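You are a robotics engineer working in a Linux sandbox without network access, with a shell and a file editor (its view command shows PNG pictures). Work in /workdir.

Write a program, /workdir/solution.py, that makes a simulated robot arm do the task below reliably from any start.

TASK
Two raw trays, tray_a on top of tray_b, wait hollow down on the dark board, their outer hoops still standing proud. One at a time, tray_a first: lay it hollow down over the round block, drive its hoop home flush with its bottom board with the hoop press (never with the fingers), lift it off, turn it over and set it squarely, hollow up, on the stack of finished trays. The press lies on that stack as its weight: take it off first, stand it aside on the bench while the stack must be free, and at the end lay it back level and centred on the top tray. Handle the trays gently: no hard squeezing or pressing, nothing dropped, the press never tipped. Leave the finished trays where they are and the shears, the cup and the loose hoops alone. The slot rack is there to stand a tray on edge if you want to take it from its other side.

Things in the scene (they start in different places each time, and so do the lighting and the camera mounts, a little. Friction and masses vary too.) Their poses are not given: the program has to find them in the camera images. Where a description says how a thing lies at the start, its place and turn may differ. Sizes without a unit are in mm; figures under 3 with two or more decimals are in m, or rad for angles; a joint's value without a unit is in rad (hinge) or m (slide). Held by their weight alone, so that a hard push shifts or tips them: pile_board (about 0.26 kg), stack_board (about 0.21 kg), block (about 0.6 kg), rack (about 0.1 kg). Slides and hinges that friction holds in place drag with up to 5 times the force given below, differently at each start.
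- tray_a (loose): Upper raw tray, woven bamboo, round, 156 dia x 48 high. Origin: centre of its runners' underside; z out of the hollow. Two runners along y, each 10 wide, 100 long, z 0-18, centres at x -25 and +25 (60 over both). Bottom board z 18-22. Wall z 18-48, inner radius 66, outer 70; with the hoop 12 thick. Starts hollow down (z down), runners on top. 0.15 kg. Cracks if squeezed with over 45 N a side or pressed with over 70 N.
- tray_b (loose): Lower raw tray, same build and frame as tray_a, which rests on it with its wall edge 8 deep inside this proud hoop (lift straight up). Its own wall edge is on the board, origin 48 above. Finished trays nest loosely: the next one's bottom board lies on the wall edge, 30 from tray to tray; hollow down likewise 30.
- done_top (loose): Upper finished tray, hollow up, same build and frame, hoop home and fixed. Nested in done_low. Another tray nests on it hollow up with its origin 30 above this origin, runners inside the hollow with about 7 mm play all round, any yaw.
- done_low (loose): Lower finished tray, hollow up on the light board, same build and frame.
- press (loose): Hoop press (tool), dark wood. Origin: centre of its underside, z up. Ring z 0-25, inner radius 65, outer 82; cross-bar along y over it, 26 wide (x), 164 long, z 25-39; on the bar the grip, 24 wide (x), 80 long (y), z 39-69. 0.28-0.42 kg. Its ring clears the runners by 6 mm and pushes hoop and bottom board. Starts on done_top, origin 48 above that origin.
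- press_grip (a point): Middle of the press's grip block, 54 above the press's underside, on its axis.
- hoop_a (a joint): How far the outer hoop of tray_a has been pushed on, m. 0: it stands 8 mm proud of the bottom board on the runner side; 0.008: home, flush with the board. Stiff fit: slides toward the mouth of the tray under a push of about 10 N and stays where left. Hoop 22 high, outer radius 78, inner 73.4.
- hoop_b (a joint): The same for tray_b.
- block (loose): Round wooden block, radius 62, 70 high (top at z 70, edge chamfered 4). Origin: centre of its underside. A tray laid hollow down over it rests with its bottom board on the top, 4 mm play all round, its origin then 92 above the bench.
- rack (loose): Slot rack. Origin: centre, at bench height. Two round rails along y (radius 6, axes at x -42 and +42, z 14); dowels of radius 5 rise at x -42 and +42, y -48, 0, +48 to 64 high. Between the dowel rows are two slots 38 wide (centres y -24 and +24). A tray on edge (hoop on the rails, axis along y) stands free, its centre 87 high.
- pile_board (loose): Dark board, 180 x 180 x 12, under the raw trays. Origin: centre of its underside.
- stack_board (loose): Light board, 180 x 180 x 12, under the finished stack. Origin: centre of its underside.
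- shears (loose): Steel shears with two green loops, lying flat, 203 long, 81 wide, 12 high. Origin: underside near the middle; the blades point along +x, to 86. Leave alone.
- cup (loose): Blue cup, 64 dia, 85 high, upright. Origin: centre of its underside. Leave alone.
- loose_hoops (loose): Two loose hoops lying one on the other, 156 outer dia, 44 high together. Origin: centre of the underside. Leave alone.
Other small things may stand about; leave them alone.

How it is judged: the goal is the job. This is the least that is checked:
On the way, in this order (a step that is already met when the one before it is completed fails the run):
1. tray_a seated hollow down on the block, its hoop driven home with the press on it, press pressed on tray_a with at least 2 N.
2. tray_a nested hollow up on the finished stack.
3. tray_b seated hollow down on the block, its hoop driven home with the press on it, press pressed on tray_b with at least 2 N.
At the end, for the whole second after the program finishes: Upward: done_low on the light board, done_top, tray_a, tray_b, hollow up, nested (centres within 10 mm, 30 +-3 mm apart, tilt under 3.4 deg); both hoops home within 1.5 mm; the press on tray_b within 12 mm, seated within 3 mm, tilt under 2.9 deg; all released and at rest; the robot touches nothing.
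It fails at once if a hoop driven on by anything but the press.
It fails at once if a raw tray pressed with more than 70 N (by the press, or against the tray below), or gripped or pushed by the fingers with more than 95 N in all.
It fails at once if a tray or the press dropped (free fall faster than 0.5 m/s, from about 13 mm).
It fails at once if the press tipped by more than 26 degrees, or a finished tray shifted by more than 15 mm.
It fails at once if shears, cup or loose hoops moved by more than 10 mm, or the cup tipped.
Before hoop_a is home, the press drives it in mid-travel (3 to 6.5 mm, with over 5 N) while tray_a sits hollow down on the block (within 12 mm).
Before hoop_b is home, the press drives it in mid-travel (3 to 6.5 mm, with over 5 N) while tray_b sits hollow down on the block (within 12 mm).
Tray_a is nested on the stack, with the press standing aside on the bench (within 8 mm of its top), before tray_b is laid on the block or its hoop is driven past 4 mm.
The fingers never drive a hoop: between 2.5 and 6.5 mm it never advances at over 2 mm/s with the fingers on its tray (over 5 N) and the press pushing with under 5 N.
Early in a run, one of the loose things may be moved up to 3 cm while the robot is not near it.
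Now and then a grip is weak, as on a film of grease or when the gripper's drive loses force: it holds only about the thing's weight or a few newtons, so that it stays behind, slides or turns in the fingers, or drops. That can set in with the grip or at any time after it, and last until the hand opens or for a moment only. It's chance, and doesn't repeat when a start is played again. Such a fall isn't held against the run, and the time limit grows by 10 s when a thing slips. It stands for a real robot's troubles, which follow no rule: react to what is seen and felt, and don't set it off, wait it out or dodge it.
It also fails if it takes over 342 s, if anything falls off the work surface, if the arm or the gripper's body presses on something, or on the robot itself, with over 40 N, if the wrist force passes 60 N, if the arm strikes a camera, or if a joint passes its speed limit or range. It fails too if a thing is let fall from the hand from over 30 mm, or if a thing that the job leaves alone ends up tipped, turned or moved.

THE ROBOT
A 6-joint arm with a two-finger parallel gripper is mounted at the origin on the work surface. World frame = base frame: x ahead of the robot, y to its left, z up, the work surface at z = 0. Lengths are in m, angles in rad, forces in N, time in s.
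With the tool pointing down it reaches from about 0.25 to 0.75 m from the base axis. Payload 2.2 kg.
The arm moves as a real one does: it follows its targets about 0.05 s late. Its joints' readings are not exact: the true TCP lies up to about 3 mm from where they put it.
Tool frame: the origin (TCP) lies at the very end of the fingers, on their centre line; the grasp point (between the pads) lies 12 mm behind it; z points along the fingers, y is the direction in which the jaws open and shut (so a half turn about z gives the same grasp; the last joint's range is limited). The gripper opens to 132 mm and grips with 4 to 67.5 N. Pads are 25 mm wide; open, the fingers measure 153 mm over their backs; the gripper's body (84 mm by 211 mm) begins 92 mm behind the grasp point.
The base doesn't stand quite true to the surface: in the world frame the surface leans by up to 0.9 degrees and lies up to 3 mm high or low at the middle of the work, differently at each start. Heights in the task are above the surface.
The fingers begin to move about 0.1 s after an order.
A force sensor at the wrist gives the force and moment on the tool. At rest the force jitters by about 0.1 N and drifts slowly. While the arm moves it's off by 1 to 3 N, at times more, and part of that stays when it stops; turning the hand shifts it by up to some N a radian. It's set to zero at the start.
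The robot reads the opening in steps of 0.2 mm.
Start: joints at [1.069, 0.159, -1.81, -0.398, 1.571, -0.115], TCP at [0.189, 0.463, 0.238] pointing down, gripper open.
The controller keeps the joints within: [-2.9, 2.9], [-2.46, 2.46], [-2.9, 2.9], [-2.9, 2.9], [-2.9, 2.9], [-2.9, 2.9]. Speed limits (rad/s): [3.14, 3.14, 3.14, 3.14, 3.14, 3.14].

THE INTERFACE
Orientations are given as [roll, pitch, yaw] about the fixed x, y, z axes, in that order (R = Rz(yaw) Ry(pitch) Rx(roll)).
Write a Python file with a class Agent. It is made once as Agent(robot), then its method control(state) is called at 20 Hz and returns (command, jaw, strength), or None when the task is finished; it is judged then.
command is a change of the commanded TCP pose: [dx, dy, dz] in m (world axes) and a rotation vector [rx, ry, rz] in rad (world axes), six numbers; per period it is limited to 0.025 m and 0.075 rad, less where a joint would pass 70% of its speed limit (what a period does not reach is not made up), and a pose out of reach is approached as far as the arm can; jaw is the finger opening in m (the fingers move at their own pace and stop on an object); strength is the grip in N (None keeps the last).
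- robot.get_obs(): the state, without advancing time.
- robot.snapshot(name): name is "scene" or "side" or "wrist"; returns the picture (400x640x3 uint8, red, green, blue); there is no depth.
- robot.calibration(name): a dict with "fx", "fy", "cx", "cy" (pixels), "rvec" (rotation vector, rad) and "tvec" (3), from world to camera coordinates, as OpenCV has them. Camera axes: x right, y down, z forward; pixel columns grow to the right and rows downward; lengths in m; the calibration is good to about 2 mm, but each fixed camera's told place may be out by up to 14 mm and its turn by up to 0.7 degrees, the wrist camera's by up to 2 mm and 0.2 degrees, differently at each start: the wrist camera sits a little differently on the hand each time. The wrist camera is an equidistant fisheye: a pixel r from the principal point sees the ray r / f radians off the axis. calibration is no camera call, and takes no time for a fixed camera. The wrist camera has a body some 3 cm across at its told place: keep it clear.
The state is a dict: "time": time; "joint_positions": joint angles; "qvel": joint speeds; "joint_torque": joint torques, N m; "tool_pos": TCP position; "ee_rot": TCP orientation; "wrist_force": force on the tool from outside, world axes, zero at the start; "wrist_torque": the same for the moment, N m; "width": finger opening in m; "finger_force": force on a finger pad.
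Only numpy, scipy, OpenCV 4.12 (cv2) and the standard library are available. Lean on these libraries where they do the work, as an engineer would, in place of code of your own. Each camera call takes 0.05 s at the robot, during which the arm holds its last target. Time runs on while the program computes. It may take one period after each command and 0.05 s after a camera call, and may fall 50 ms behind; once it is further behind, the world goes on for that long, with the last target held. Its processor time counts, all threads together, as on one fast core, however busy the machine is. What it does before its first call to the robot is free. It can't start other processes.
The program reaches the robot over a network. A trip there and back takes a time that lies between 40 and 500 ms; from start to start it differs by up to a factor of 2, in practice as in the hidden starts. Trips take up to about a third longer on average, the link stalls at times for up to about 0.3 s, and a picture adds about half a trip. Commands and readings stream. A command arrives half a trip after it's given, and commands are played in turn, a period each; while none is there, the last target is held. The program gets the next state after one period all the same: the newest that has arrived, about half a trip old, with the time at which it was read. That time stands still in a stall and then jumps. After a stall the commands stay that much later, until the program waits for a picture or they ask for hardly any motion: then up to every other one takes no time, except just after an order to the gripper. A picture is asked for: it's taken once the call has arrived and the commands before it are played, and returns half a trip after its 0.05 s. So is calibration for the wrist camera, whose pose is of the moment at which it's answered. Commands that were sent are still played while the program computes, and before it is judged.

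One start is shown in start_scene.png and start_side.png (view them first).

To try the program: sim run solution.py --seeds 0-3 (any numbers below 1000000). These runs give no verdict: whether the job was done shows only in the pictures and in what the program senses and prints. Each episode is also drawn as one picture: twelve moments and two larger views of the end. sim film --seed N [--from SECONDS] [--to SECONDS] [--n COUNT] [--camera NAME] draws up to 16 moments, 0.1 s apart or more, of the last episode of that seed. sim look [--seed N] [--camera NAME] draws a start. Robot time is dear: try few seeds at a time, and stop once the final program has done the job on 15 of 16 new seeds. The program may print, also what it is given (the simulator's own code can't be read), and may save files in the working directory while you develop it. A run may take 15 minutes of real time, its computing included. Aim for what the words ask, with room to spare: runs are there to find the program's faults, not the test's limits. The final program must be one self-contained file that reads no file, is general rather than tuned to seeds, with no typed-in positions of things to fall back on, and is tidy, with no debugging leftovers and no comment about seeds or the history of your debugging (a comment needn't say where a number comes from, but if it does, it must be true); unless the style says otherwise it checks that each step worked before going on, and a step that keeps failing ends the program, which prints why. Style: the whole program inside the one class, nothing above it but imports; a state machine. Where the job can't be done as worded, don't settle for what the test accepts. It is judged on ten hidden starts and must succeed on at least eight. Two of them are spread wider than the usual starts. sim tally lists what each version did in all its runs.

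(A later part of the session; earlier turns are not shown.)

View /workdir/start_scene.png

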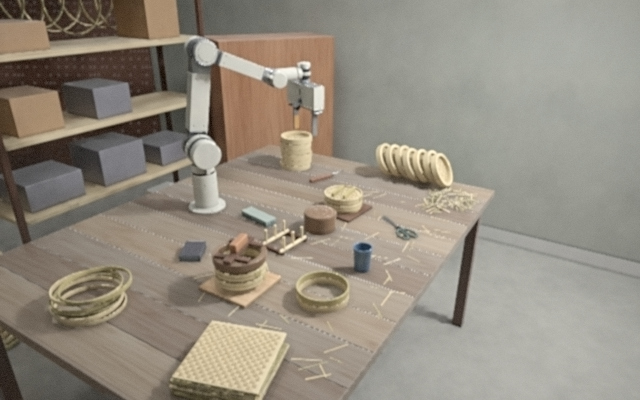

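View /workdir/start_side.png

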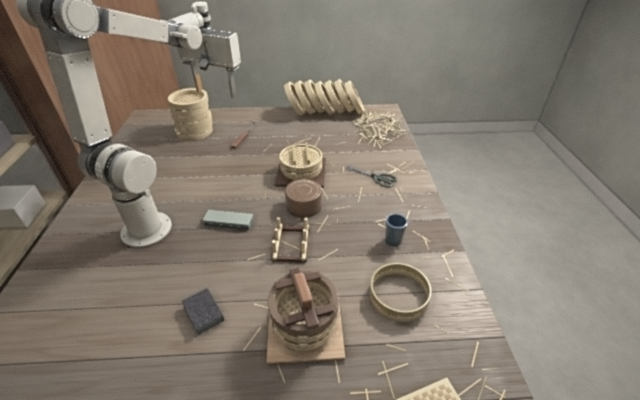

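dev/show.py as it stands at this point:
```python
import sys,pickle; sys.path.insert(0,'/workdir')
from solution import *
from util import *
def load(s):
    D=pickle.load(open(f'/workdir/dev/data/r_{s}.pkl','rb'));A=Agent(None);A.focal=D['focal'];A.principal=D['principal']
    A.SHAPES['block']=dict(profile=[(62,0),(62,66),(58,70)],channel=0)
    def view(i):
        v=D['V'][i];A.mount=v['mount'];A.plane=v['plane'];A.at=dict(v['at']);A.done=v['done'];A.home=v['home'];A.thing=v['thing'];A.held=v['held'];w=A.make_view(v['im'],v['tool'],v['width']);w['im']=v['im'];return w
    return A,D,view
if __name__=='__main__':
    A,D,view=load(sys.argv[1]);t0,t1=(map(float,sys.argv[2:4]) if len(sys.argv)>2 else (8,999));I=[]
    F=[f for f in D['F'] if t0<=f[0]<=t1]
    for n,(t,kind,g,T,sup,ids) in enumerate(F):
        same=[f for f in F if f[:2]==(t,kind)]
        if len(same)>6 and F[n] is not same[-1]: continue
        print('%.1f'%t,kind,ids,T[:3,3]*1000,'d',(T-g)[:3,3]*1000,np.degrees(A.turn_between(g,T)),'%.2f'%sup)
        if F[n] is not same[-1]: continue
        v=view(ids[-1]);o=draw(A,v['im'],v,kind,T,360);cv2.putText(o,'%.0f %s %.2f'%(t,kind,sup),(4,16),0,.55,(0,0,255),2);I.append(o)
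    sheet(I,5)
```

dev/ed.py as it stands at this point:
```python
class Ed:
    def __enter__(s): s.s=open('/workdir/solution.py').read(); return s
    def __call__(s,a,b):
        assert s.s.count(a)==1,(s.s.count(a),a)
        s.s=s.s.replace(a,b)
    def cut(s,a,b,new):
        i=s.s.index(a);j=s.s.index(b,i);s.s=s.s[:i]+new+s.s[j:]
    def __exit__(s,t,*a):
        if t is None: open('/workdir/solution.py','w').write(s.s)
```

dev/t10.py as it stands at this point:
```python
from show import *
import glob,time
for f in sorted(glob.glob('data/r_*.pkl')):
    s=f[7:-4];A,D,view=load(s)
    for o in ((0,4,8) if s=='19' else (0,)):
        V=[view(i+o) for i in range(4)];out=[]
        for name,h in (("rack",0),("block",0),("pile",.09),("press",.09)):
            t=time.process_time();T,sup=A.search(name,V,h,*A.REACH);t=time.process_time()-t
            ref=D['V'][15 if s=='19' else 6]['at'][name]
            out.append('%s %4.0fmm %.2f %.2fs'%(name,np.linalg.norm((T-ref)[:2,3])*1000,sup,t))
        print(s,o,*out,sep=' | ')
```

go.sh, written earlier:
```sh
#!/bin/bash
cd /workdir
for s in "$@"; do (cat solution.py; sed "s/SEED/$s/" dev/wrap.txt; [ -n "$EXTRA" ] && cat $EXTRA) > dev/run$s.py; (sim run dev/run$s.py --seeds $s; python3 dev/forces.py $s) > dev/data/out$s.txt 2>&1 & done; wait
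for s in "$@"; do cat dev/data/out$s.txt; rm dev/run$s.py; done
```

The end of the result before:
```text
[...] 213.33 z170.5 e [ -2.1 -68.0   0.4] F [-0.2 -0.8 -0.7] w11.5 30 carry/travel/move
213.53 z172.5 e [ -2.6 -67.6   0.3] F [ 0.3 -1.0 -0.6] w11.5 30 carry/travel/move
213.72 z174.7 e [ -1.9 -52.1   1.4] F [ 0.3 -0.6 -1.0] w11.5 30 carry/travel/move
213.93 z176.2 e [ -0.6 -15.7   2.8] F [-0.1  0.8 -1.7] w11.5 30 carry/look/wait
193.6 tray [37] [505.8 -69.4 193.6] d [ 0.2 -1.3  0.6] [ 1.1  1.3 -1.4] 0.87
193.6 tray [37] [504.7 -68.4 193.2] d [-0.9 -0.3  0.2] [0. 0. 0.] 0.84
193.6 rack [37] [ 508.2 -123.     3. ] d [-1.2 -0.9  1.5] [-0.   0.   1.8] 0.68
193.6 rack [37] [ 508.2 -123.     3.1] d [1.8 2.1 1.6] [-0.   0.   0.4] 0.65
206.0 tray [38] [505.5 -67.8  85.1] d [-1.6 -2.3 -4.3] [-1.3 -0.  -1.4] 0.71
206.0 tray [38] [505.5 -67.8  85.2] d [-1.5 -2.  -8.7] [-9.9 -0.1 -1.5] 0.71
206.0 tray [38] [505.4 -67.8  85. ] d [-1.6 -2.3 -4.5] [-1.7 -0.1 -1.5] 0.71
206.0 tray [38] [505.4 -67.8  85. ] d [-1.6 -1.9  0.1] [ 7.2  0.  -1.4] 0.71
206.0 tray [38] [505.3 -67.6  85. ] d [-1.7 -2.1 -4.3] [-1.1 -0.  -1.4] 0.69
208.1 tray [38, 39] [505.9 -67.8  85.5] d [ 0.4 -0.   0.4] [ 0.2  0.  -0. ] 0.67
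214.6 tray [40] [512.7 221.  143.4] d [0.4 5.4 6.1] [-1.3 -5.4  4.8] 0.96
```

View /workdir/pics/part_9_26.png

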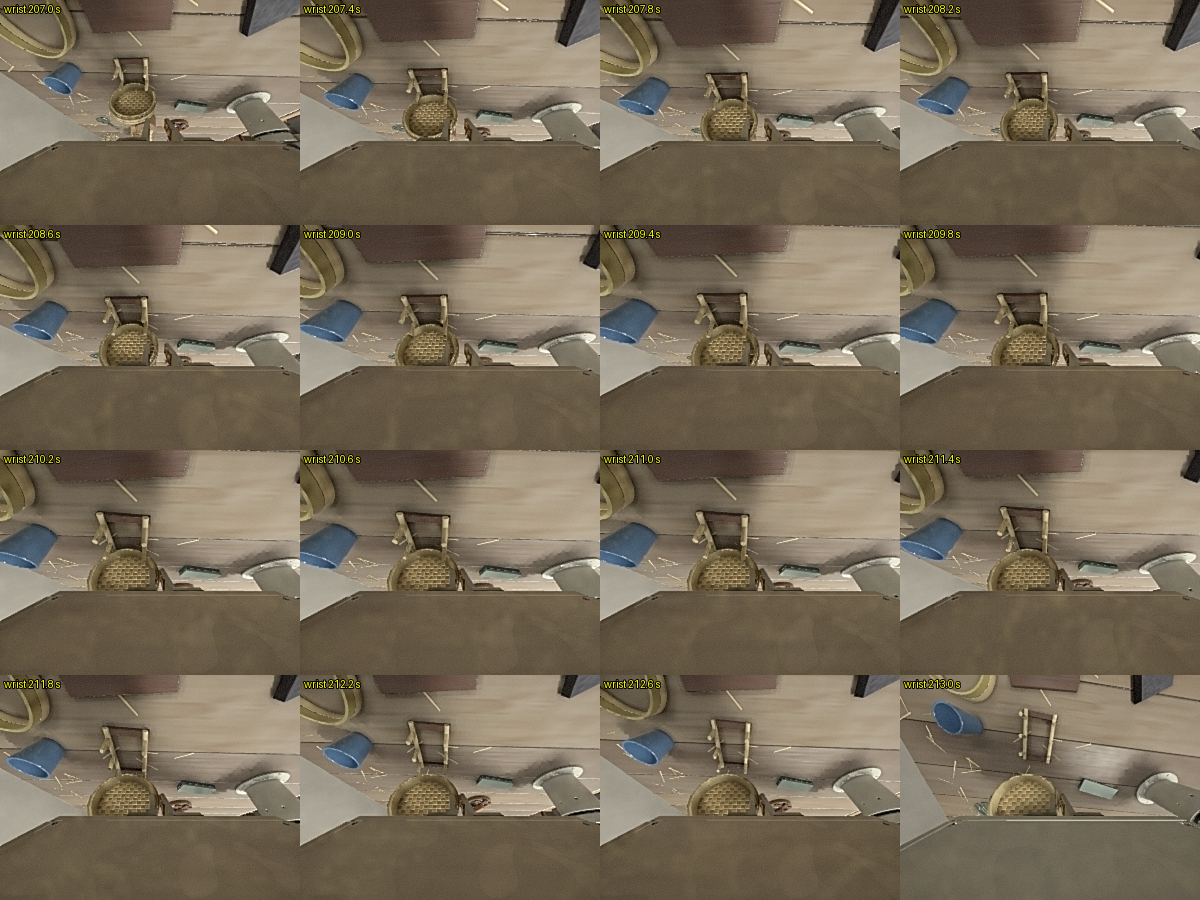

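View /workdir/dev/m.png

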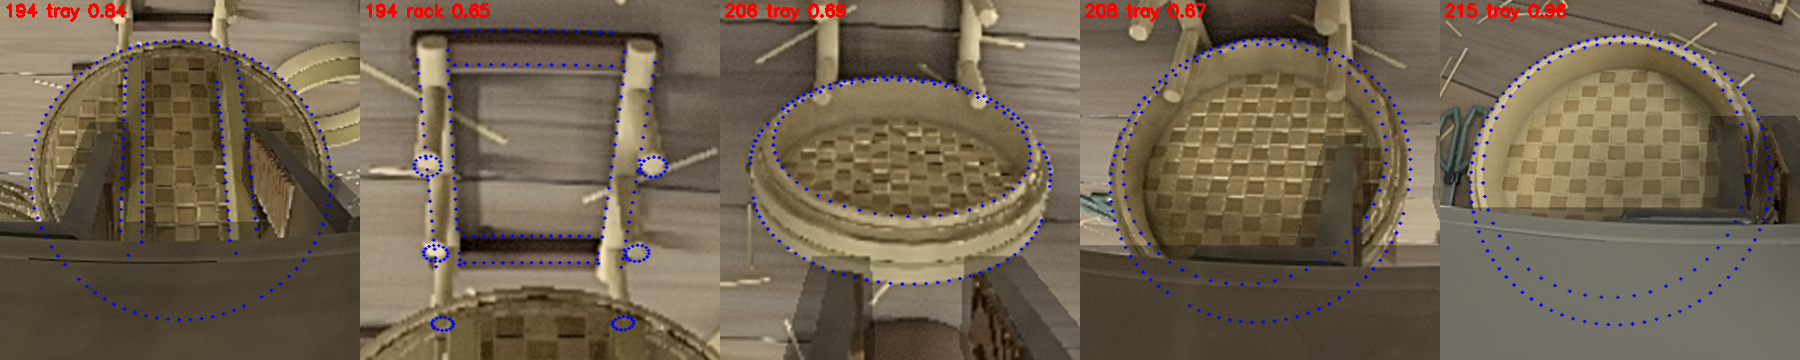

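```bash
cd /workdir/dev; cat > t12.py <<'E'
from show import *
import glob
for f in sorted(glob.glob('data/r_*.pkl')):
    s=f[7:-4];A,D,view=load(s)
    for i,v in enumerate(D['V']):
        if v['held'] is not None and v['width']<.02 and v['thing']=='tray' and D['V'][i-1]['held'] is None:
            F=[x for x in D['F'] if x[5]==[i] and x[1]=='tray']
            if not F: continue
            b=max(F,key=lambda x:x[4]);g0=np.linalg.inv(v['held']);g1=np.linalg.inv(b[3])@v['tool'];o=[]
            for g in(g0,g1):
                y=g[:3,1]*np.sign(g[:2,1]@g[:2,3]);R=A.pose(axes='z',angles=(-np.arctan2(y[1],y[0]),));h=R@g
                o.append('lean %5.1f twist %5.1f p %s'%(np.degrees(np.arctan2(h[1,2],-h[2,2])),np.degrees(np.arcsin(y[2])),h[:3,3]*1000))
            print(s,'%.0f'%v['t'],*o,'%.2f w %.1f'%(b[4],v['width']*1000),sep=' | ')
E
python3 t12.py; cat mock.py
```

```text
0 | 106 | lean  19.9 twist  -0.0 p [71.3  3.2 29.5] | lean  18.4 twist   1.3 p [70.6 11.3 30.7] | 0.39 w 11.4
0 | 203 | lean -19.9 twist   0.0 p [71.4 -3.2 29.6] | lean -19.5 twist   1.0 p [73.3 -0.1 30.7] | 0.67 w 11.4
1 | 109 | lean  19.9 twist  -0.1 p [71.9  4.7 28. ] | lean  20.3 twist   0.0 p [72.   4.8 27.2] | 0.85 w 11.4
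1 | 133 | lean   0.0 twist  -0.1 p [71.5  0.1 23.9] | lean  -0.2 twist   0.6 p [71.5 -0.5 23.2] | 0.88 w 11.4
1 | 221 | lean  20.0 twist  -0.1 p [71.5  4.3 29.1] | lean  21.1 twist  -0.3 p [71.5  4.8 27.5] | 0.86 w 11.4
13 | 114 | lean -24.8 twist   0.0 p [71.6 -4.2 32. ] | lean -26.9 twist -21.9 p [71.6 -0.  39.7] | 0.81 w 15.5
13 | 132 | lean   0.1 twist  -0.0 p [71.4 -0.  26.7] | lean   1.2 twist   0.4 p [71.5 -1.7 25.2] | 1.00 w 12.4
13 | 227 | lean  19.9 twist  -0.0 p [71.6  3.4 31.1] | lean  21.1 twist   0.7 p [71.7  4.1 28.5] | 0.83 w 11.4
14 | 108 | lean -19.9 twist   0.0 p [71.7 -3.4 31. ] | lean -19.5 twist   0.7 p [71.8 -3.  32.6] | 0.87 w 11.2
14 | 188 | lean -19.9 twist   0.0 p [71.7 -3.5 31. ] | lean -19.4 twist   0.9 p [71.7 -3.1 32.7] | 0.83 w 11.2
15 | 109 | lean -24.9 twist   0.0 p [71.7 -4.6 32. ] | lean -24.8 twist   1.2 p [71.8 -5.2 31.3] | 0.88 w 11.4
15 | 190 | lean -24.9 twist   0.0 p [71.8 -4.6 32. ] | lean -25.2 twist   1.3 p [71.9 -5.4 31.2] | 0.90 w 11.4
19 | 206 | lean   0.1 twist   0.0 p [71.3  0.1 27. ] | lean   0.5 twist   0.2 p [71.4  0.8 23.3] | 0.92 w 12.5
19 | 299 | lean   0.1 twist   0.0 p [71.4  0.1 26.9] | lean   0.3 twist   0.4 p [71.5  0.2 24.1] | 0.94 w 12.9
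2 | 113 | lean  24.9 twist  -0.0 p [71.6  4.4 32.2] | lean  26.1 twist   1.2 p [71.7  4.7 31.7] | 0.88 w 11.4
2 | 193 | lean  24.9 twist  -0.0 p [71.6  4.4 32.2] | lean  26.3 twist   1.0 p [71.6  5.2 31.2] | 0.86 w 11.4
24 | 107 | lean -29.9 twist  -0.0 p [71.6 -5.2 33. ] | lean -30.4 twist   0.9 p [71.7 -6.  33.3] | 0.93 w 11.2
24 | 189 | lean -29.9 twist   0.0 p [71.6 -5.1 33. ] | lean -30.3 twist   1.1 p [71.7 -5.4 34.1] | 0.94 w 11.0
26 | 128 | lean  34.9 twist  -0.0 p [71.6  5.9 34.1] | lean  36.5 twist   1.5 p [71.5  7.9 33. ] | 0.85 w 11.4
26 | 215 | lean  45.1 twist   0.0 p [71.2  7.1 35.6] | lean  42.5 twist   4.9 p [70.5 13.5 35.1] | 0.96 w 11.5
28 | 111 | lean -29.9 twist  -0.0 p [71.6 -5.3 33. ] | lean -30.0 twist   1.1 p [71.7 -5.1 35.3] | 0.71 w 11.2
28 | 193 | lean -29.9 twist  -0.0 p [71.6 -5.3 33. ] | lean -30.2 twist   1.2 p [71.7 -4.8 35.5] | 0.73 w 11.0
3 | 109 | lean -24.9 twist  -0.0 p [71.6 -4.5 32. ] | lean -24.9 twist   0.4 p [71.7 -5.4 31.9] | 0.94 w 11.2
3 | 192 | lean -24.9 twist  -0.0 p [71.6 -4.5 32. ] | lean -25.0 twist   0.5 p [71.7 -5.4 31.9] | 0.92 w 11.2
4 | 104 | lean  24.9 twist  -0.0 p [71.7  4.3 32.1] | lean  26.2 twist   0.4 p [71.7  5.1 32.3] | 0.91 w 11.4
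4 | 207 | lean  24.9 twist  -0.0 p [71.6  4.3 32. ] | lean  26.6 twist   0.4 p [71.7  5.1 32.5] | 0.93 w 11.4
5 | 105 | lean  19.9 twist  -0.0 p [71.8  3.5 31.1] | lean  21.4 twist   0.4 p [71.8  4.  29.5] | 0.86 w 11.4
5 | 189 | lean  19.9 twist  -0.0 p [71.9  3.5 31.3] | lean  21.9 twist   0.5 p [71.9  4.6 30.4] | 0.89 w 11.4
6 | 194 | lean  -0.1 twist  -0.0 p [71.7 -0.1 27. ] | lean  -0.5 twist   1.0 p [71.8 -1.9 26.5] | 0.83 w 12.0
6 | 297 | lean  24.9 twist  -0.0 p [71.6  4.2 32.2] | lean  26.9 twist   0.8 p [71.6  5.6 28.9] | 0.91 w 11.4
7 | 153 | lean  19.9 twist  -0.0 p [71.7  3.6 31.2] | lean   9.8 twist -16.9 p [71.  -4.7 44.6] | 0.70 w 12.9
7 | 251 | lean  19.9 twist  -0.0 p [71.7  3.6 31.2] | lean  20.8 twist   0.9 p [71.6  5.5 29.9] | 0.78 w 11.4
8 | 141 | lean  24.9 twist  -0.0 p [71.8  4.5 32.4] | lean  26.1 twist   1.1 p [71.7  5.6 31.3] | 0.96 w 11.4
8 | 263 | lean -24.8 twist   0.0 p [71.7 -4.5 31.8] | lean -24.4 twist  -0.2 p [71.8 -3.9 32.3] | 0.85 w 11.0
8 | 281 | lean   0.1 twist  -0.0 p [71.4  0.1 26.4] | lean   2.0 twist   1.4 p [71.5  1.9 25.8] | 0.72 w 11.4
import sys,io,contextlib; sys.path.insert(0,'/workdir')
from solution import *
from multiprocessing import Pool
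np.set_printoptions(precision=2,suppress=True,linewidth=200)
class M(Agent):
    overview=None
    def find_tray(s,*a): return s.last_held,.9
    find_press=find_tray
    def settle(s): yield from s.wait(.25); s.trips.append(.12)
    def look(s): yield from s.wait(.45); return dict(tool=s.tool())
    def hide(s,*a): pass
    def fit(s,k,g,*a,**kw): return g.copy(),.9
    def search(s,k,*a): return np.eye(4),0
    def fit_block(s,g,v): return g,1
    def fit_held(s,v): return s.held
    def feel(s,d,dist,pace=1): yield from s.move(s.shifted(s.target,d*(.007 if s.held is None else .005 if dist!=.025 else .01)),.004)
    def push(s,l): yield from s.move(s.shifted(s.target,-s.UP*.008),.003)
    def plan_view(s,v,low,high,h):
        x,y=np.meshgrid(np.arange(low[0],high[0],.003),np.arange(low[1],high[1],.003),indexing='ij');m=np.zeros(x.shape+(5,))
        for a,b,r in[(.21,.05,.03),(.26,.02,.03),(.31,0,.03),(.24,-.32,.06),(.23,.5,.03),(.18,-.68,.1),(.05,.67,.08),(.76,-.33,.08),(.76,-.12,.04),(.72,.3,.05),(.75,-.65,.13),(0,0,.12),(.6,.75,.1)]: m[np.hypot(x-a,y-b)<r]=1
        return np.dstack([x,y,x*0]),m,x>0
    def start(s):
        s.target=s.tool(); s.spot=s.free_spot(); yield np.zeros(6); return s.calibrate
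def go(seed):
    g=np.random.default_rng(seed);A=M(None);U=g.uniform
    while 1:
        a,b=g.choice([-1,1],2)
        P=dict(stack=(U(.37,.63),a*U(.26,.44)),pile=(U(.37,.63),-a*U(.26,.44)),block=(U(.38,.62),b*U(.02,.19)),rack=(U(.38,.62),-b*U(.02,.19)),cup=(U(.69,.8),U(-.17,-.08)))
        R=dict(stack=.11,pile=.11,block=.07,rack=.09,cup=.04)
        if all(np.hypot(*np.subtract(P[i],P[j]))>R[i]+R[j] for i in P for j in P if i<j):break
    ry=U(-.5,.5)
    A.at=dict(stack=A.lying(P['stack'],.042,0),press=A.lying(P['stack'],.09,U(-3,3)),pile=A.lying(P['pile'],.09,U(-3,3),True),block=A.lying(P['block'],0,0),rack=A.lying(P['rack'],0,ry),cup=A.lying(P['cup'],0,0));A.at['tray']=A.at['pile']
    A.mount=A.pose((.07,-.016,-.199));T=A.pose((.18,-.41,.34),'zx',(.2,np.pi));w=.02;t=0;low=(1,0);o=io.StringIO();q0=None;vq=0;lean=[]
    with contextlib.redirect_stdout(o):
      while t<400:
        q=A.joints(T)
        if q is None: print('IK');q=q0
        if q0 is not None: vq=max(vq,abs(q-q0).max()*20)
        q0=q
        c=A.control(dict(time=t,joint_positions=q,tool_pos=T[:3,3].copy(),ee_rot=Rotation.from_matrix(T[:3,:3]).as_euler('xyz'),wrist_force=np.zeros(3),width=w,finger_force=50))
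        if c is None:break
        assert np.linalg.norm(c[0][:3])<.025 and np.linalg.norm(c[0][3:])<.075,c
        t+=.05;T=A.target;w=c[1] or A.GRIPS[A.grip][0]
        if round(t*20)%5==0: low=min(low,(A.clearance(T,False),t))
        if A.grip=='rim' and A.held is not None: lean.append(round(np.degrees(np.arccos(abs(A.held[2,2])))))
    return seed,t,low,vq,set(lean),o.getvalue(),{k:np.round(v,2).tolist() for k,v in P.items()},ry,A.spot
if __name__=='__main__':
    R=Pool(4).map(go,range(int(sys.argv[1])))
    for r in R:
        if not r[5].startswith('Fin') or r[2][0]<.006 or r[3]>2.1: print(r[0],'%.0f'%r[1],np.array(r[2])*[1000,1],'%.1f'%r[3],r[4],r[5][:170].replace('\n',' | '),'FIN' if 'Fin' in r[5] else 'FAIL',r[6],'%.2f'%r[7],r[8])
    print(np.percentile([r[1] for r in R],[0,50,90,100]),Counter(l for r in R for l in r[4]))
```

```bash
cd /workdir/dev; cat > e.py <<'E'
from ed import Ed
with Ed() as r:
    r('''            T, support = self.fit_block(T, nearest) if kind == "block" else self.fit(kind, T, nearest)
''','''            if kind == "block":
                T, support = self.fit_block(T, nearest)
            else:       # glare and things of like colour can pull the match aside
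                guesses = [T @ self.pose((dx, dy, 0)) for dx, dy in product((0, -0.02, 0.02), repeat=2)]
                T, support = self.best_fit(kind, guesses, nearest, self.LEVEL, good=0.55)
''')
E
python3 e.py; OMP_NUM_THREADS=1 python3 t10.py; OMP_NUM_THREADS=1 python3 mock.py 80 | tail -5
```

```text
0 | 0 | rack    1mm 0.79 0.50s | block    1mm 1.11 0.11s | pile    1mm 0.86 0.45s | press    1mm 0.80 0.61s
1 | 0 | rack    0mm 0.69 0.51s | block    0mm 1.04 0.11s | pile    0mm 0.77 0.46s | press    4mm 0.54 0.68s
13 | 0 | rack    0mm 0.80 0.48s | block    0mm 0.88 0.10s | pile    0mm 0.76 0.38s | press    6mm 0.72 0.57s
14 | 0 | rack    0mm 0.73 0.49s | block    0mm 0.93 0.09s | pile    0mm 0.86 0.39s | press    5mm 0.65 0.55s
15 | 0 | rack    0mm 0.75 0.58s | block    0mm 0.77 0.09s | pile    0mm 0.79 0.43s | press    1mm 0.67 0.56s
19 | 0 | rack    1mm 0.80 0.40s | block    4mm 0.86 0.10s | pile    1mm 0.76 0.42s | press    1mm 0.59 0.51s
19 | 4 | rack    1mm 0.80 0.35s | block    3mm 0.88 0.09s | pile    1mm 0.80 0.33s | press  668mm 0.30 0.61s
19 | 8 | rack    0mm 0.80 0.37s | block    0mm 0.83 0.10s | pile    0mm 0.75 0.34s | press    1mm 0.64 0.47s
2 | 0 | rack    0mm 0.78 0.44s | block    0mm 0.94 0.10s | pile    0mm 0.88 0.42s | press    0mm 0.65 0.50s
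24 | 0 | rack    0mm 0.78 0.39s | block    0mm 0.91 0.11s | pile    0mm 0.78 0.45s | press    1mm 0.77 0.56s
26 | 0 | rack    0mm 0.68 0.52s | block    0mm 0.91 0.10s | pile    0mm 0.81 0.43s | press    2mm 0.61 0.49s
28 | 0 | rack    0mm 0.69 0.45s | block    0mm 1.04 0.09s | pile    0mm 0.82 0.39s | press    1mm 0.82 0.48s
3 | 0 | rack    0mm 0.76 0.36s | block    0mm 0.98 0.09s | pile    0mm 0.81 0.40s | press    2mm 0.83 0.51s
4 | 0 | rack    0mm 0.75 0.43s | block    0mm 0.90 0.10s | pile    0mm 0.86 0.35s | press    1mm 0.72 0.52s
5 | 0 | rack    0mm 0.80 0.46s | block    0mm 0.87 0.09s | pile    0mm 0.67 0.41s | press    5mm 0.77 0.49s
6 | 0 | rack    0mm 0.72 0.44s | block    0mm 0.96 0.09s | pile    0mm 0.82 0.39s | press    2mm 0.68 0.50s
7 | 0 | rack    0mm 0.78 0.45s | block    0mm 0.72 0.10s | pile    0mm 0.76 0.42s | press    2mm 0.70 0.52s
8 | 0 | rack    0mm 0.74 0.36s | block    0mm 0.80 0.09s | pile    0mm 0.73 0.41s | press    1mm 0.73 0.57s
28 236 [ 49.47 117.25] 1.5 {45} 92 s, nest_tray: the way is out of reach | 187 s, nest_tray: the way is out of reach | Finished: both trays are on the stack, under the press. |  FIN {'stack': [0.6, 0.4], 'pile': [0.38, -0.27], 'block': [0.46, 0.17], 'rack': [0.61, -0.11], 'cup': [0.78, -0.14]} 0.32 [0.25 0.26]
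[201.55 210.03 214.85 235.7 ] Counter({20: 50, 30: 19, 25: 18, 35: 4, 45: 4, 40: 1})
```

```bash
cd /workdir/dev; cat > e.py <<'E'
from ed import Ed
with Ed() as r:
    r('''                guesses = [T @ self.pose((dx, dy, 0)) for dx, dy in product((0, -0.02, 0.02), repeat=2)]
''','''                guesses = [T @ self.pose(np.multiply(d, 0.018)) for d in product((0, -1, 1), (0, -1, 1, -2, 2), [0])]
''')
    r('''(0.5 if name == "block" else 0.3)''','''(0.55 if name == "block" else 0.4)''')
    r('''        """On the rim, leaning along it; for a steep tray only where the jaws lie level."""
''','''        """On the rim, leaning along it; for a steep tray only where the jaws lie level.

        Leaning pads sit askew on the curved wall: the jaws are tilted to match, lest they twist the tray.
        """
''')
    r('''                            "xz", (np.pi - lean, flip * np.pi / 2))
''','''                            "yxz", (-0.2 * lean ** 4, np.pi - lean, flip * np.pi / 2))
''')
E
python3 e.py; OMP_NUM_THREADS=1 python3 t10.py; cd ..; for s in 100 101 102 103; do sim run solution.py --seeds $s > dev/data/f$s.txt 2>&1 & done; wait; cat dev/data/f10[0-3].txt; sim tally | tail -3
```

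```text
0 | 0 | rack    1mm 0.79 0.61s | block    1mm 1.11 0.10s | pile    1mm 0.86 0.61s | press    1mm 0.80 0.92s
1 | 0 | rack    0mm 0.69 0.62s | block    0mm 1.04 0.12s | pile    0mm 0.77 0.67s | press    4mm 0.53 0.97s
13 | 0 | rack    0mm 0.80 0.51s | block    0mm 0.88 0.09s | pile    0mm 0.76 0.48s | press    6mm 0.72 0.74s
14 | 0 | rack    0mm 0.73 0.53s | block    0mm 0.93 0.09s | pile    0mm 0.86 0.55s | press    5mm 0.65 0.80s
15 | 0 | rack    0mm 0.75 0.57s | block    0mm 0.77 0.10s | pile    0mm 0.79 0.61s | press    1mm 0.67 0.81s
19 | 0 | rack    1mm 0.80 0.52s | block    4mm 0.86 0.10s | pile    1mm 0.76 0.64s | press    1mm 0.60 0.81s
19 | 4 | rack    1mm 0.80 0.50s | block    3mm 0.88 0.09s | pile    1mm 0.80 0.49s | press    3mm 0.54 0.95s
19 | 8 | rack    0mm 0.80 0.48s | block    0mm 0.83 0.09s | pile    0mm 0.75 0.50s | press    1mm 0.64 0.75s
2 | 0 | rack    0mm 0.78 0.54s | block    0mm 0.94 0.10s | pile    0mm 0.88 0.63s | press    0mm 0.65 0.79s
24 | 0 | rack    0mm 0.78 0.49s | block    0mm 0.91 0.09s | pile    0mm 0.78 0.62s | press    1mm 0.77 0.80s
26 | 0 | rack    0mm 0.68 0.55s | block    0mm 0.91 0.09s | pile    0mm 0.81 0.66s | press    2mm 0.61 0.81s
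28 | 0 | rack    0mm 0.69 0.62s | block    0mm 1.04 0.10s | pile    0mm 0.82 0.67s | press    1mm 0.82 0.84s
3 | 0 | rack    0mm 0.76 0.61s | block    0mm 0.98 0.10s | pile    0mm 0.81 0.65s | press    2mm 0.83 0.89s
4 | 0 | rack    0mm 0.75 0.60s | block    0mm 0.90 0.10s | pile    0mm 0.86 0.58s | press    1mm 0.72 0.85s
5 | 0 | rack    0mm 0.80 0.58s | block    0mm 0.87 0.09s | pile    0mm 0.67 0.65s | press    5mm 0.77 0.79s
6 | 0 | rack    0mm 0.72 0.55s | block    0mm 0.96 0.09s | pile    0mm 0.82 0.61s | press    2mm 0.68 0.77s
7 | 0 | rack    0mm 0.78 0.55s | block    0mm 0.72 0.09s | pile    0mm 0.76 0.68s | press    2mm 0.70 0.90s
8 | 0 | rack    0mm 0.74 0.55s | block    0mm 0.80 0.10s | pile    0mm 0.73 0.64s | press    1mm 0.73 0.85s
seed 100: ran (224.35 s, 2.98 s of it while the program computed)
  peaks (forces smoothed over 0.04 s; joint_speed as a share of its limit): {'wrist_N': 22.17, 'joint_speed': 0.47}
  printed:
    Finished: both trays are on the stack, under the press.
seed 100 drawn, picture: /workdir/pics/film_34_100.png
1 run
seed 101: ran (259.52 s, 2.72 s of it while the program computed)
  peaks (forces smoothed over 0.04 s; joint_speed as a share of its limit): {'wrist_N': 23.35, 'joint_speed': 0.53}
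  printed:
    113 s, rack_tray: something is in the way
    Finished: both trays are on the stack, under the press.
seed 101 drawn, picture: /workdir/pics/film_31_101.png
1 run
seed 102: ran (264.19 s, 4.01 s of it while the program computed)
  peaks (forces smoothed over 0.04 s; joint_speed as a share of its limit): {'wrist_N': 24.45, 'joint_speed': 0.54}
  printed:
    232 s, replace_press: the press slipped out of the fingers
    Finished: both trays are on the stack, under the press.
seed 102 drawn, picture: /workdir/pics/film_32_102.png
1 run
seed 103: ran (253.43 s, 2.96 s of it while the program computed)
  peaks (forces smoothed over 0.04 s; joint_speed as a share of its limit): {'wrist_N': 22.19, 'joint_speed': 0.54}
  printed:
    Finished: both trays are on the stack, under the press.
seed 103 drawn, picture: /workdir/pics/film_33_103.png
1 run
version 22, dev/run13.py: 1 runs, on seeds 13; peak wrist force 23 N, highest fall 4 mm, largest shift of a thing to be left alone 3 mm
version 23, dev/run19.py: 1 runs, on seeds 19; peak wrist force 24 N, highest fall 67 mm, largest shift of a thing to be left alone 17 mm
version 24, solution.py as it stands: 4 runs, on seeds 100-103; peak wrist force 24 N, highest fall 0 mm, largest shift of a thing to be left alone 2 mm
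```

View /workdir/pics/film_31_101.png

```bash
cd /workdir; sim film --seed 101 --from 108 --to 120 --n 12 --camera wrist; sim film --seed 101 --from 111 --to 114 --n 4 --camera scene;  sim film --seed 102 --from 229 --to 240 --n 12 --camera wrist
```

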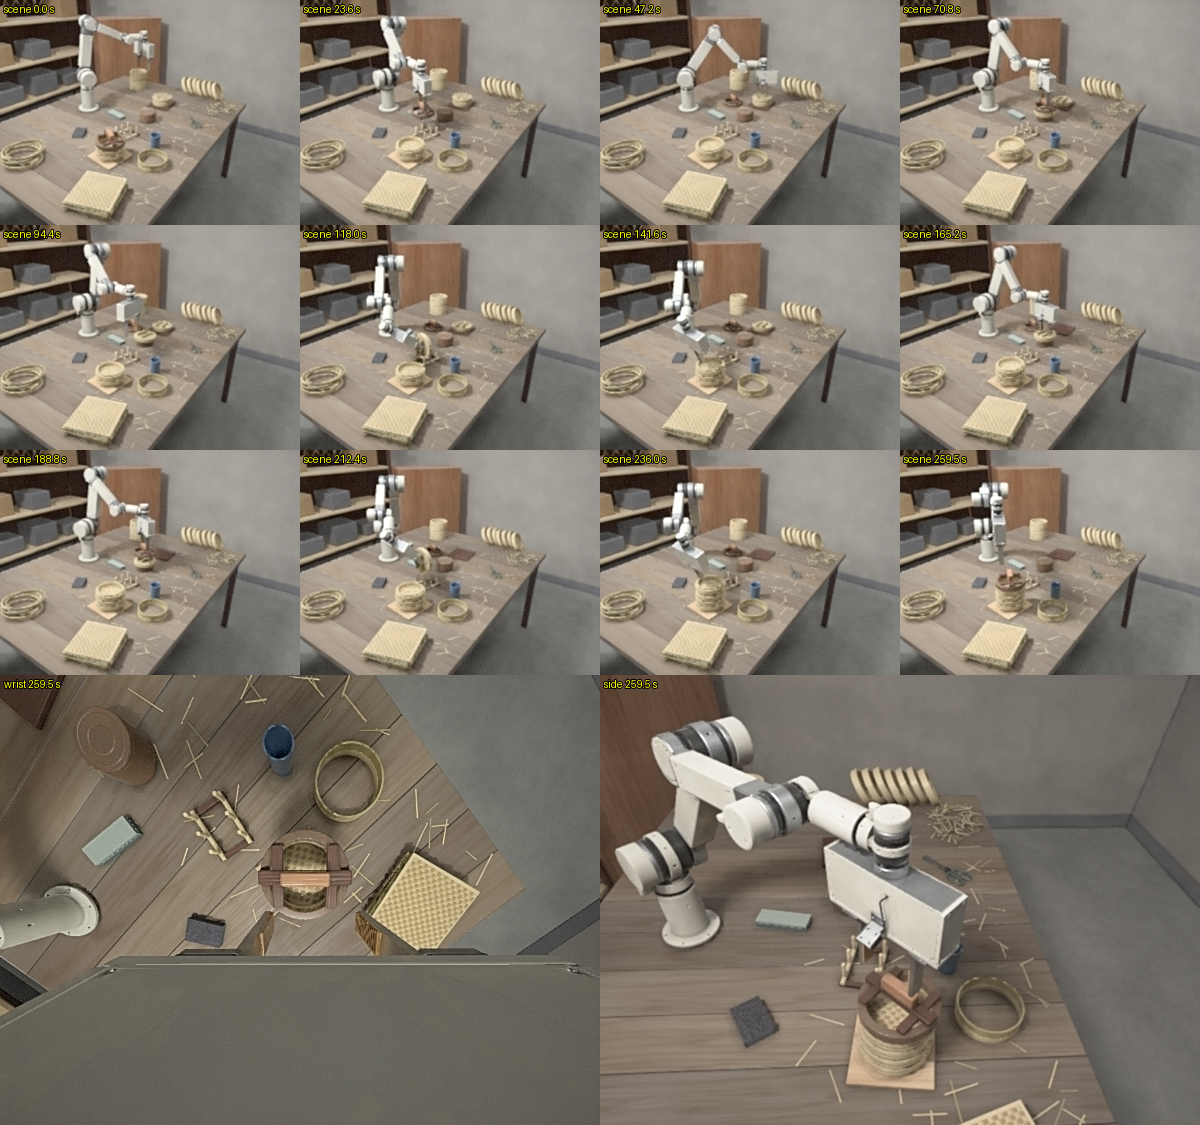

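```text
picture: /workdir/pics/part_10_101.png
picture: /workdir/pics/part_11_101.png
picture: /workdir/pics/part_12_102.png
```

View /workdir/pics/part_10_101.png

View /workdir/pics/part_11_101.png

View /workdir/pics/part_12_102.png

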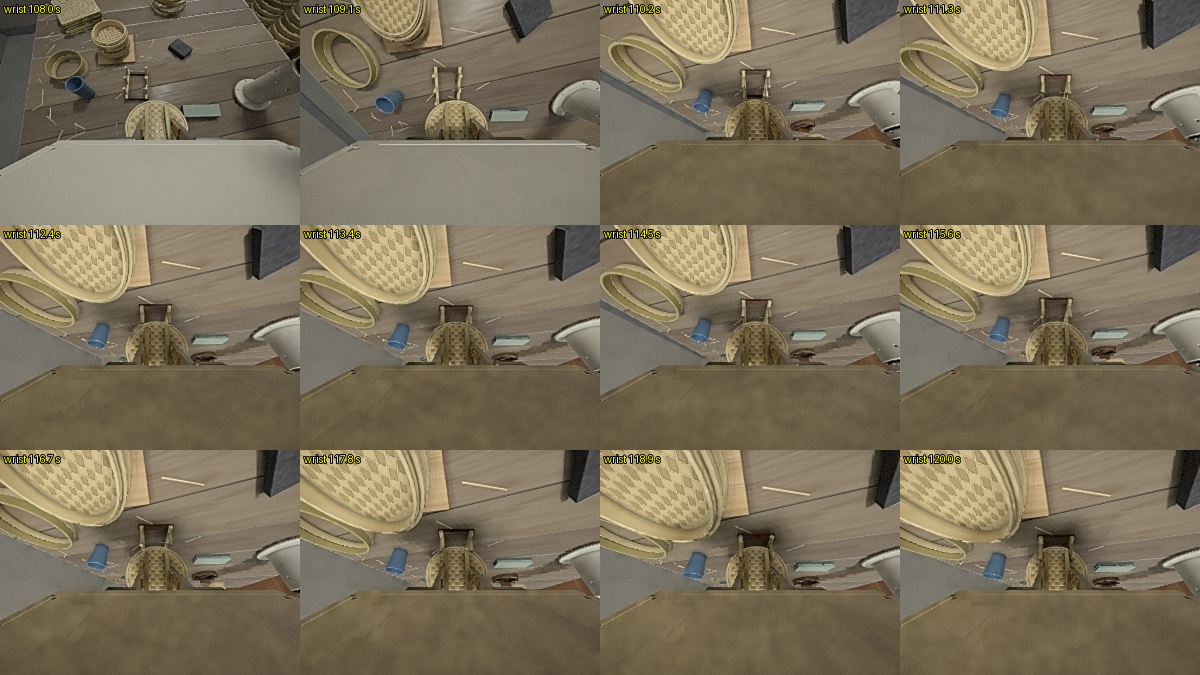

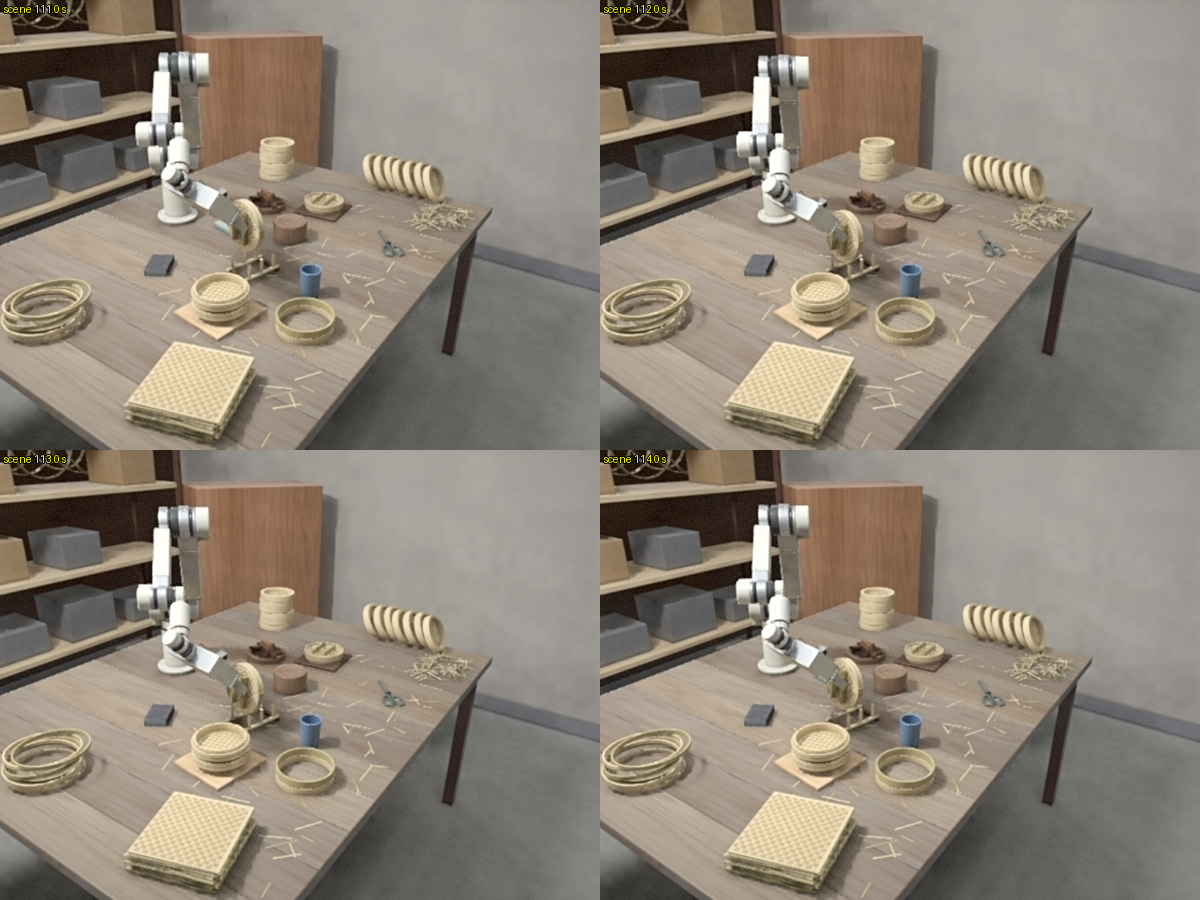

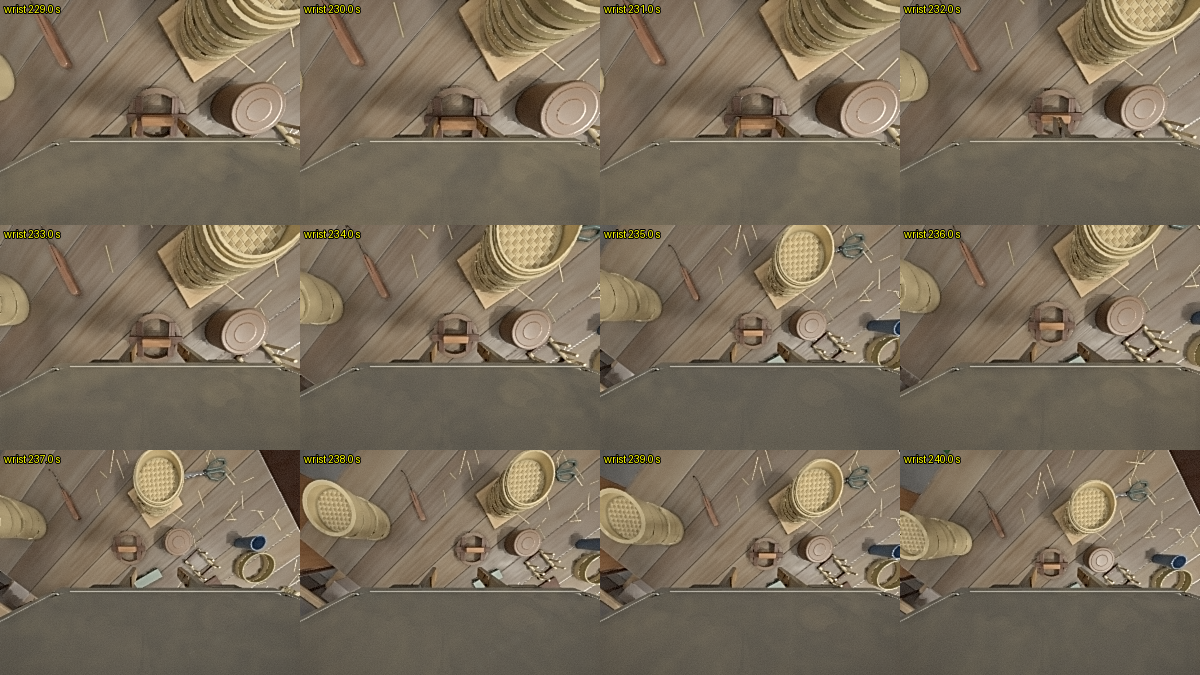

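```bash
cd /workdir; cat > dev/d3.txt <<'E'
    def rim_grasps(s,T):
        G=super().rim_grasps(T); H=[g for g in G if abs(g[2,2])<.73]
        return H if any(s.grasp_cost(T,g)<np.inf for g in H) else G
E
cat > dev/d4.txt <<'E'
    def nest_tray(s):
        yield from s.take_by_rim()
E
EXTRA=dev/d4.txt dev/go.sh 101 & EXTRA=dev/d3.txt dev/go.sh 26; wait; sim tally | tail -3; cd dev; python3 t12.py | grep ^26; python3 show.py 101 85 135
```

View /workdir/dev/m.png

```text
seed 101: ran (122.82 s, 2.59 s of it while the program computed)
  peaks (forces smoothed over 0.04 s; joint_speed as a share of its limit): {'wrist_N': 21.92, 'joint_speed': 0.53}
  printed:
    Finished: both trays are on the stack, under the press.
    trip 0.11670000000000158 done 0
seed 101 drawn, picture: /workdir/pics/film_36_101.png
1 run
forces 101 19s 8N park_press/take_press/take_from_above; 78s 22N drive_hoop/push/advance | finger max on tray 30
seed 26: ran (264.39 s, 3.16 s of it while the program computed)
  peaks (forces smoothed over 0.04 s; joint_speed as a share of its limit): {'wrist_N': 21.68, 'joint_speed': 0.48}
  printed:
    172 s, drive_hoop: the hoop is not home
    Finished: both trays are on the stack, under the press.
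    trip 0.1333999999999982 done 2
seed 26 drawn, picture: /workdir/pics/film_35_26.png
1 run
forces 26 20s 9N park_press/take_press/take_from_above; 43s 8N lay_tray/take_from_above/move; 77s 22N drive_hoop/push/advance; 171s 21N drive_hoop/push/advance; 185s 16N drive_hoop/push/advance; 242s 8N replace_press/take_press/look_down; 250s 11N replace_press/take_press/take_from_above | finger max on tray 29
version 24, solution.py as it stands: 4 runs, on seeds 100-103; peak wrist force 24 N, highest fall 0 mm, largest shift of a thing to be left alone 2 mm
version 25, dev/run101.py: 1 runs, on seeds 101; peak wrist force 22 N, highest fall 0 mm, largest shift of a thing to be left alone 2 mm
version 26, dev/run26.py: 1 runs, on seeds 26; peak wrist force 22 N, highest fall 0 mm, largest shift of a thing to be left alone 1 mm
26 | 124 | lean -45.2 twist   4.3 p [71.7 -7.2 35.6] | lean -44.6 twist   4.9 p [71.4 -9.7 37. ] | 0.96 w 11.0
26 | 232 | lean -45.2 twist   4.3 p [71.7 -7.2 35.6] | lean -44.3 twist   4.8 p [ 71.3 -10.4  36.2] | 0.97 w 11.0
91.4 stack [16] [ 554.8 -386.9   41.6] d [-0.3 -3.4 -1.9] [-0.  -0.   0.3] 0.82
91.4 stack [16] [ 554.8 -386.9   41.7] d [-3.3 -0.4 -1.9] [-0.  -0.   0.3] 0.85
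92.9 rack [17] [ 487.1 -157.     0.7] d [ 0.7 -0.6  1.5] [ 0.  -0.   1.6] 0.85
92.9 rack [17] [ 487.1 -157.     0.6] d [0.7 2.4 1.4] [ 0.  -0.   0.1] 0.85
96.2 tray [18] [449.7 105.3  88.9] d [2.3 0.5 0.1] [ 0.   0.  -0.2] 0.87
103.8 tray [19] [ 473.2 -214.1  189.7] d [ 0.2 -2.1  1.9] [-0.9 -0.4 -1.3] 0.85
103.8 tray [19] [ 474.2 -212.9  187.2] d [ 1.1 -0.9 -0.6] [ 0.  0. -0.] 0.85
103.8 rack [19] [ 485.6 -158.3   -2.5] d [ 1.5  7.7 -3.1] [0. 0. 2.] 0.69
103.8 rack [19] [ 485.6 -158.3   -2.5] d [-1.5 -1.3 -3.1] [0.  0.  0.3] 0.69
115.8 tray [20] [ 475.2 -215.1   87.2] d [ 2.6 -1.7  3.6] [ 1.2 -0.3 -1. ] 0.68
115.8 tray [20] [ 475.3 -214.9   87.7] d [ 2.7 -1.8  8.4] [-6.9  1.7 -0.8] 0.71
115.8 tray [20] [ 475.  -215.1   87. ] d [ 2.3 -1.7  2.3] [ 3.2 -0.8 -1.3] 0.70
115.8 tray [20] [ 475.4 -214.8   87.8] d [ 2.8 -1.8 -0.2] [ 9.3 -2.3 -0.8] 0.70
115.8 tray [20] [ 475.2 -215.1   87.4] d [ 2.5 -1.6  4.7] [-0.7  0.2 -1.2] 0.69
118.6 tray [20, 21] [ 476.4 -215.2   86.7] d [ 1.  -0.3 -1. ] [ 0.3 -0.1  0.3] 0.65
```

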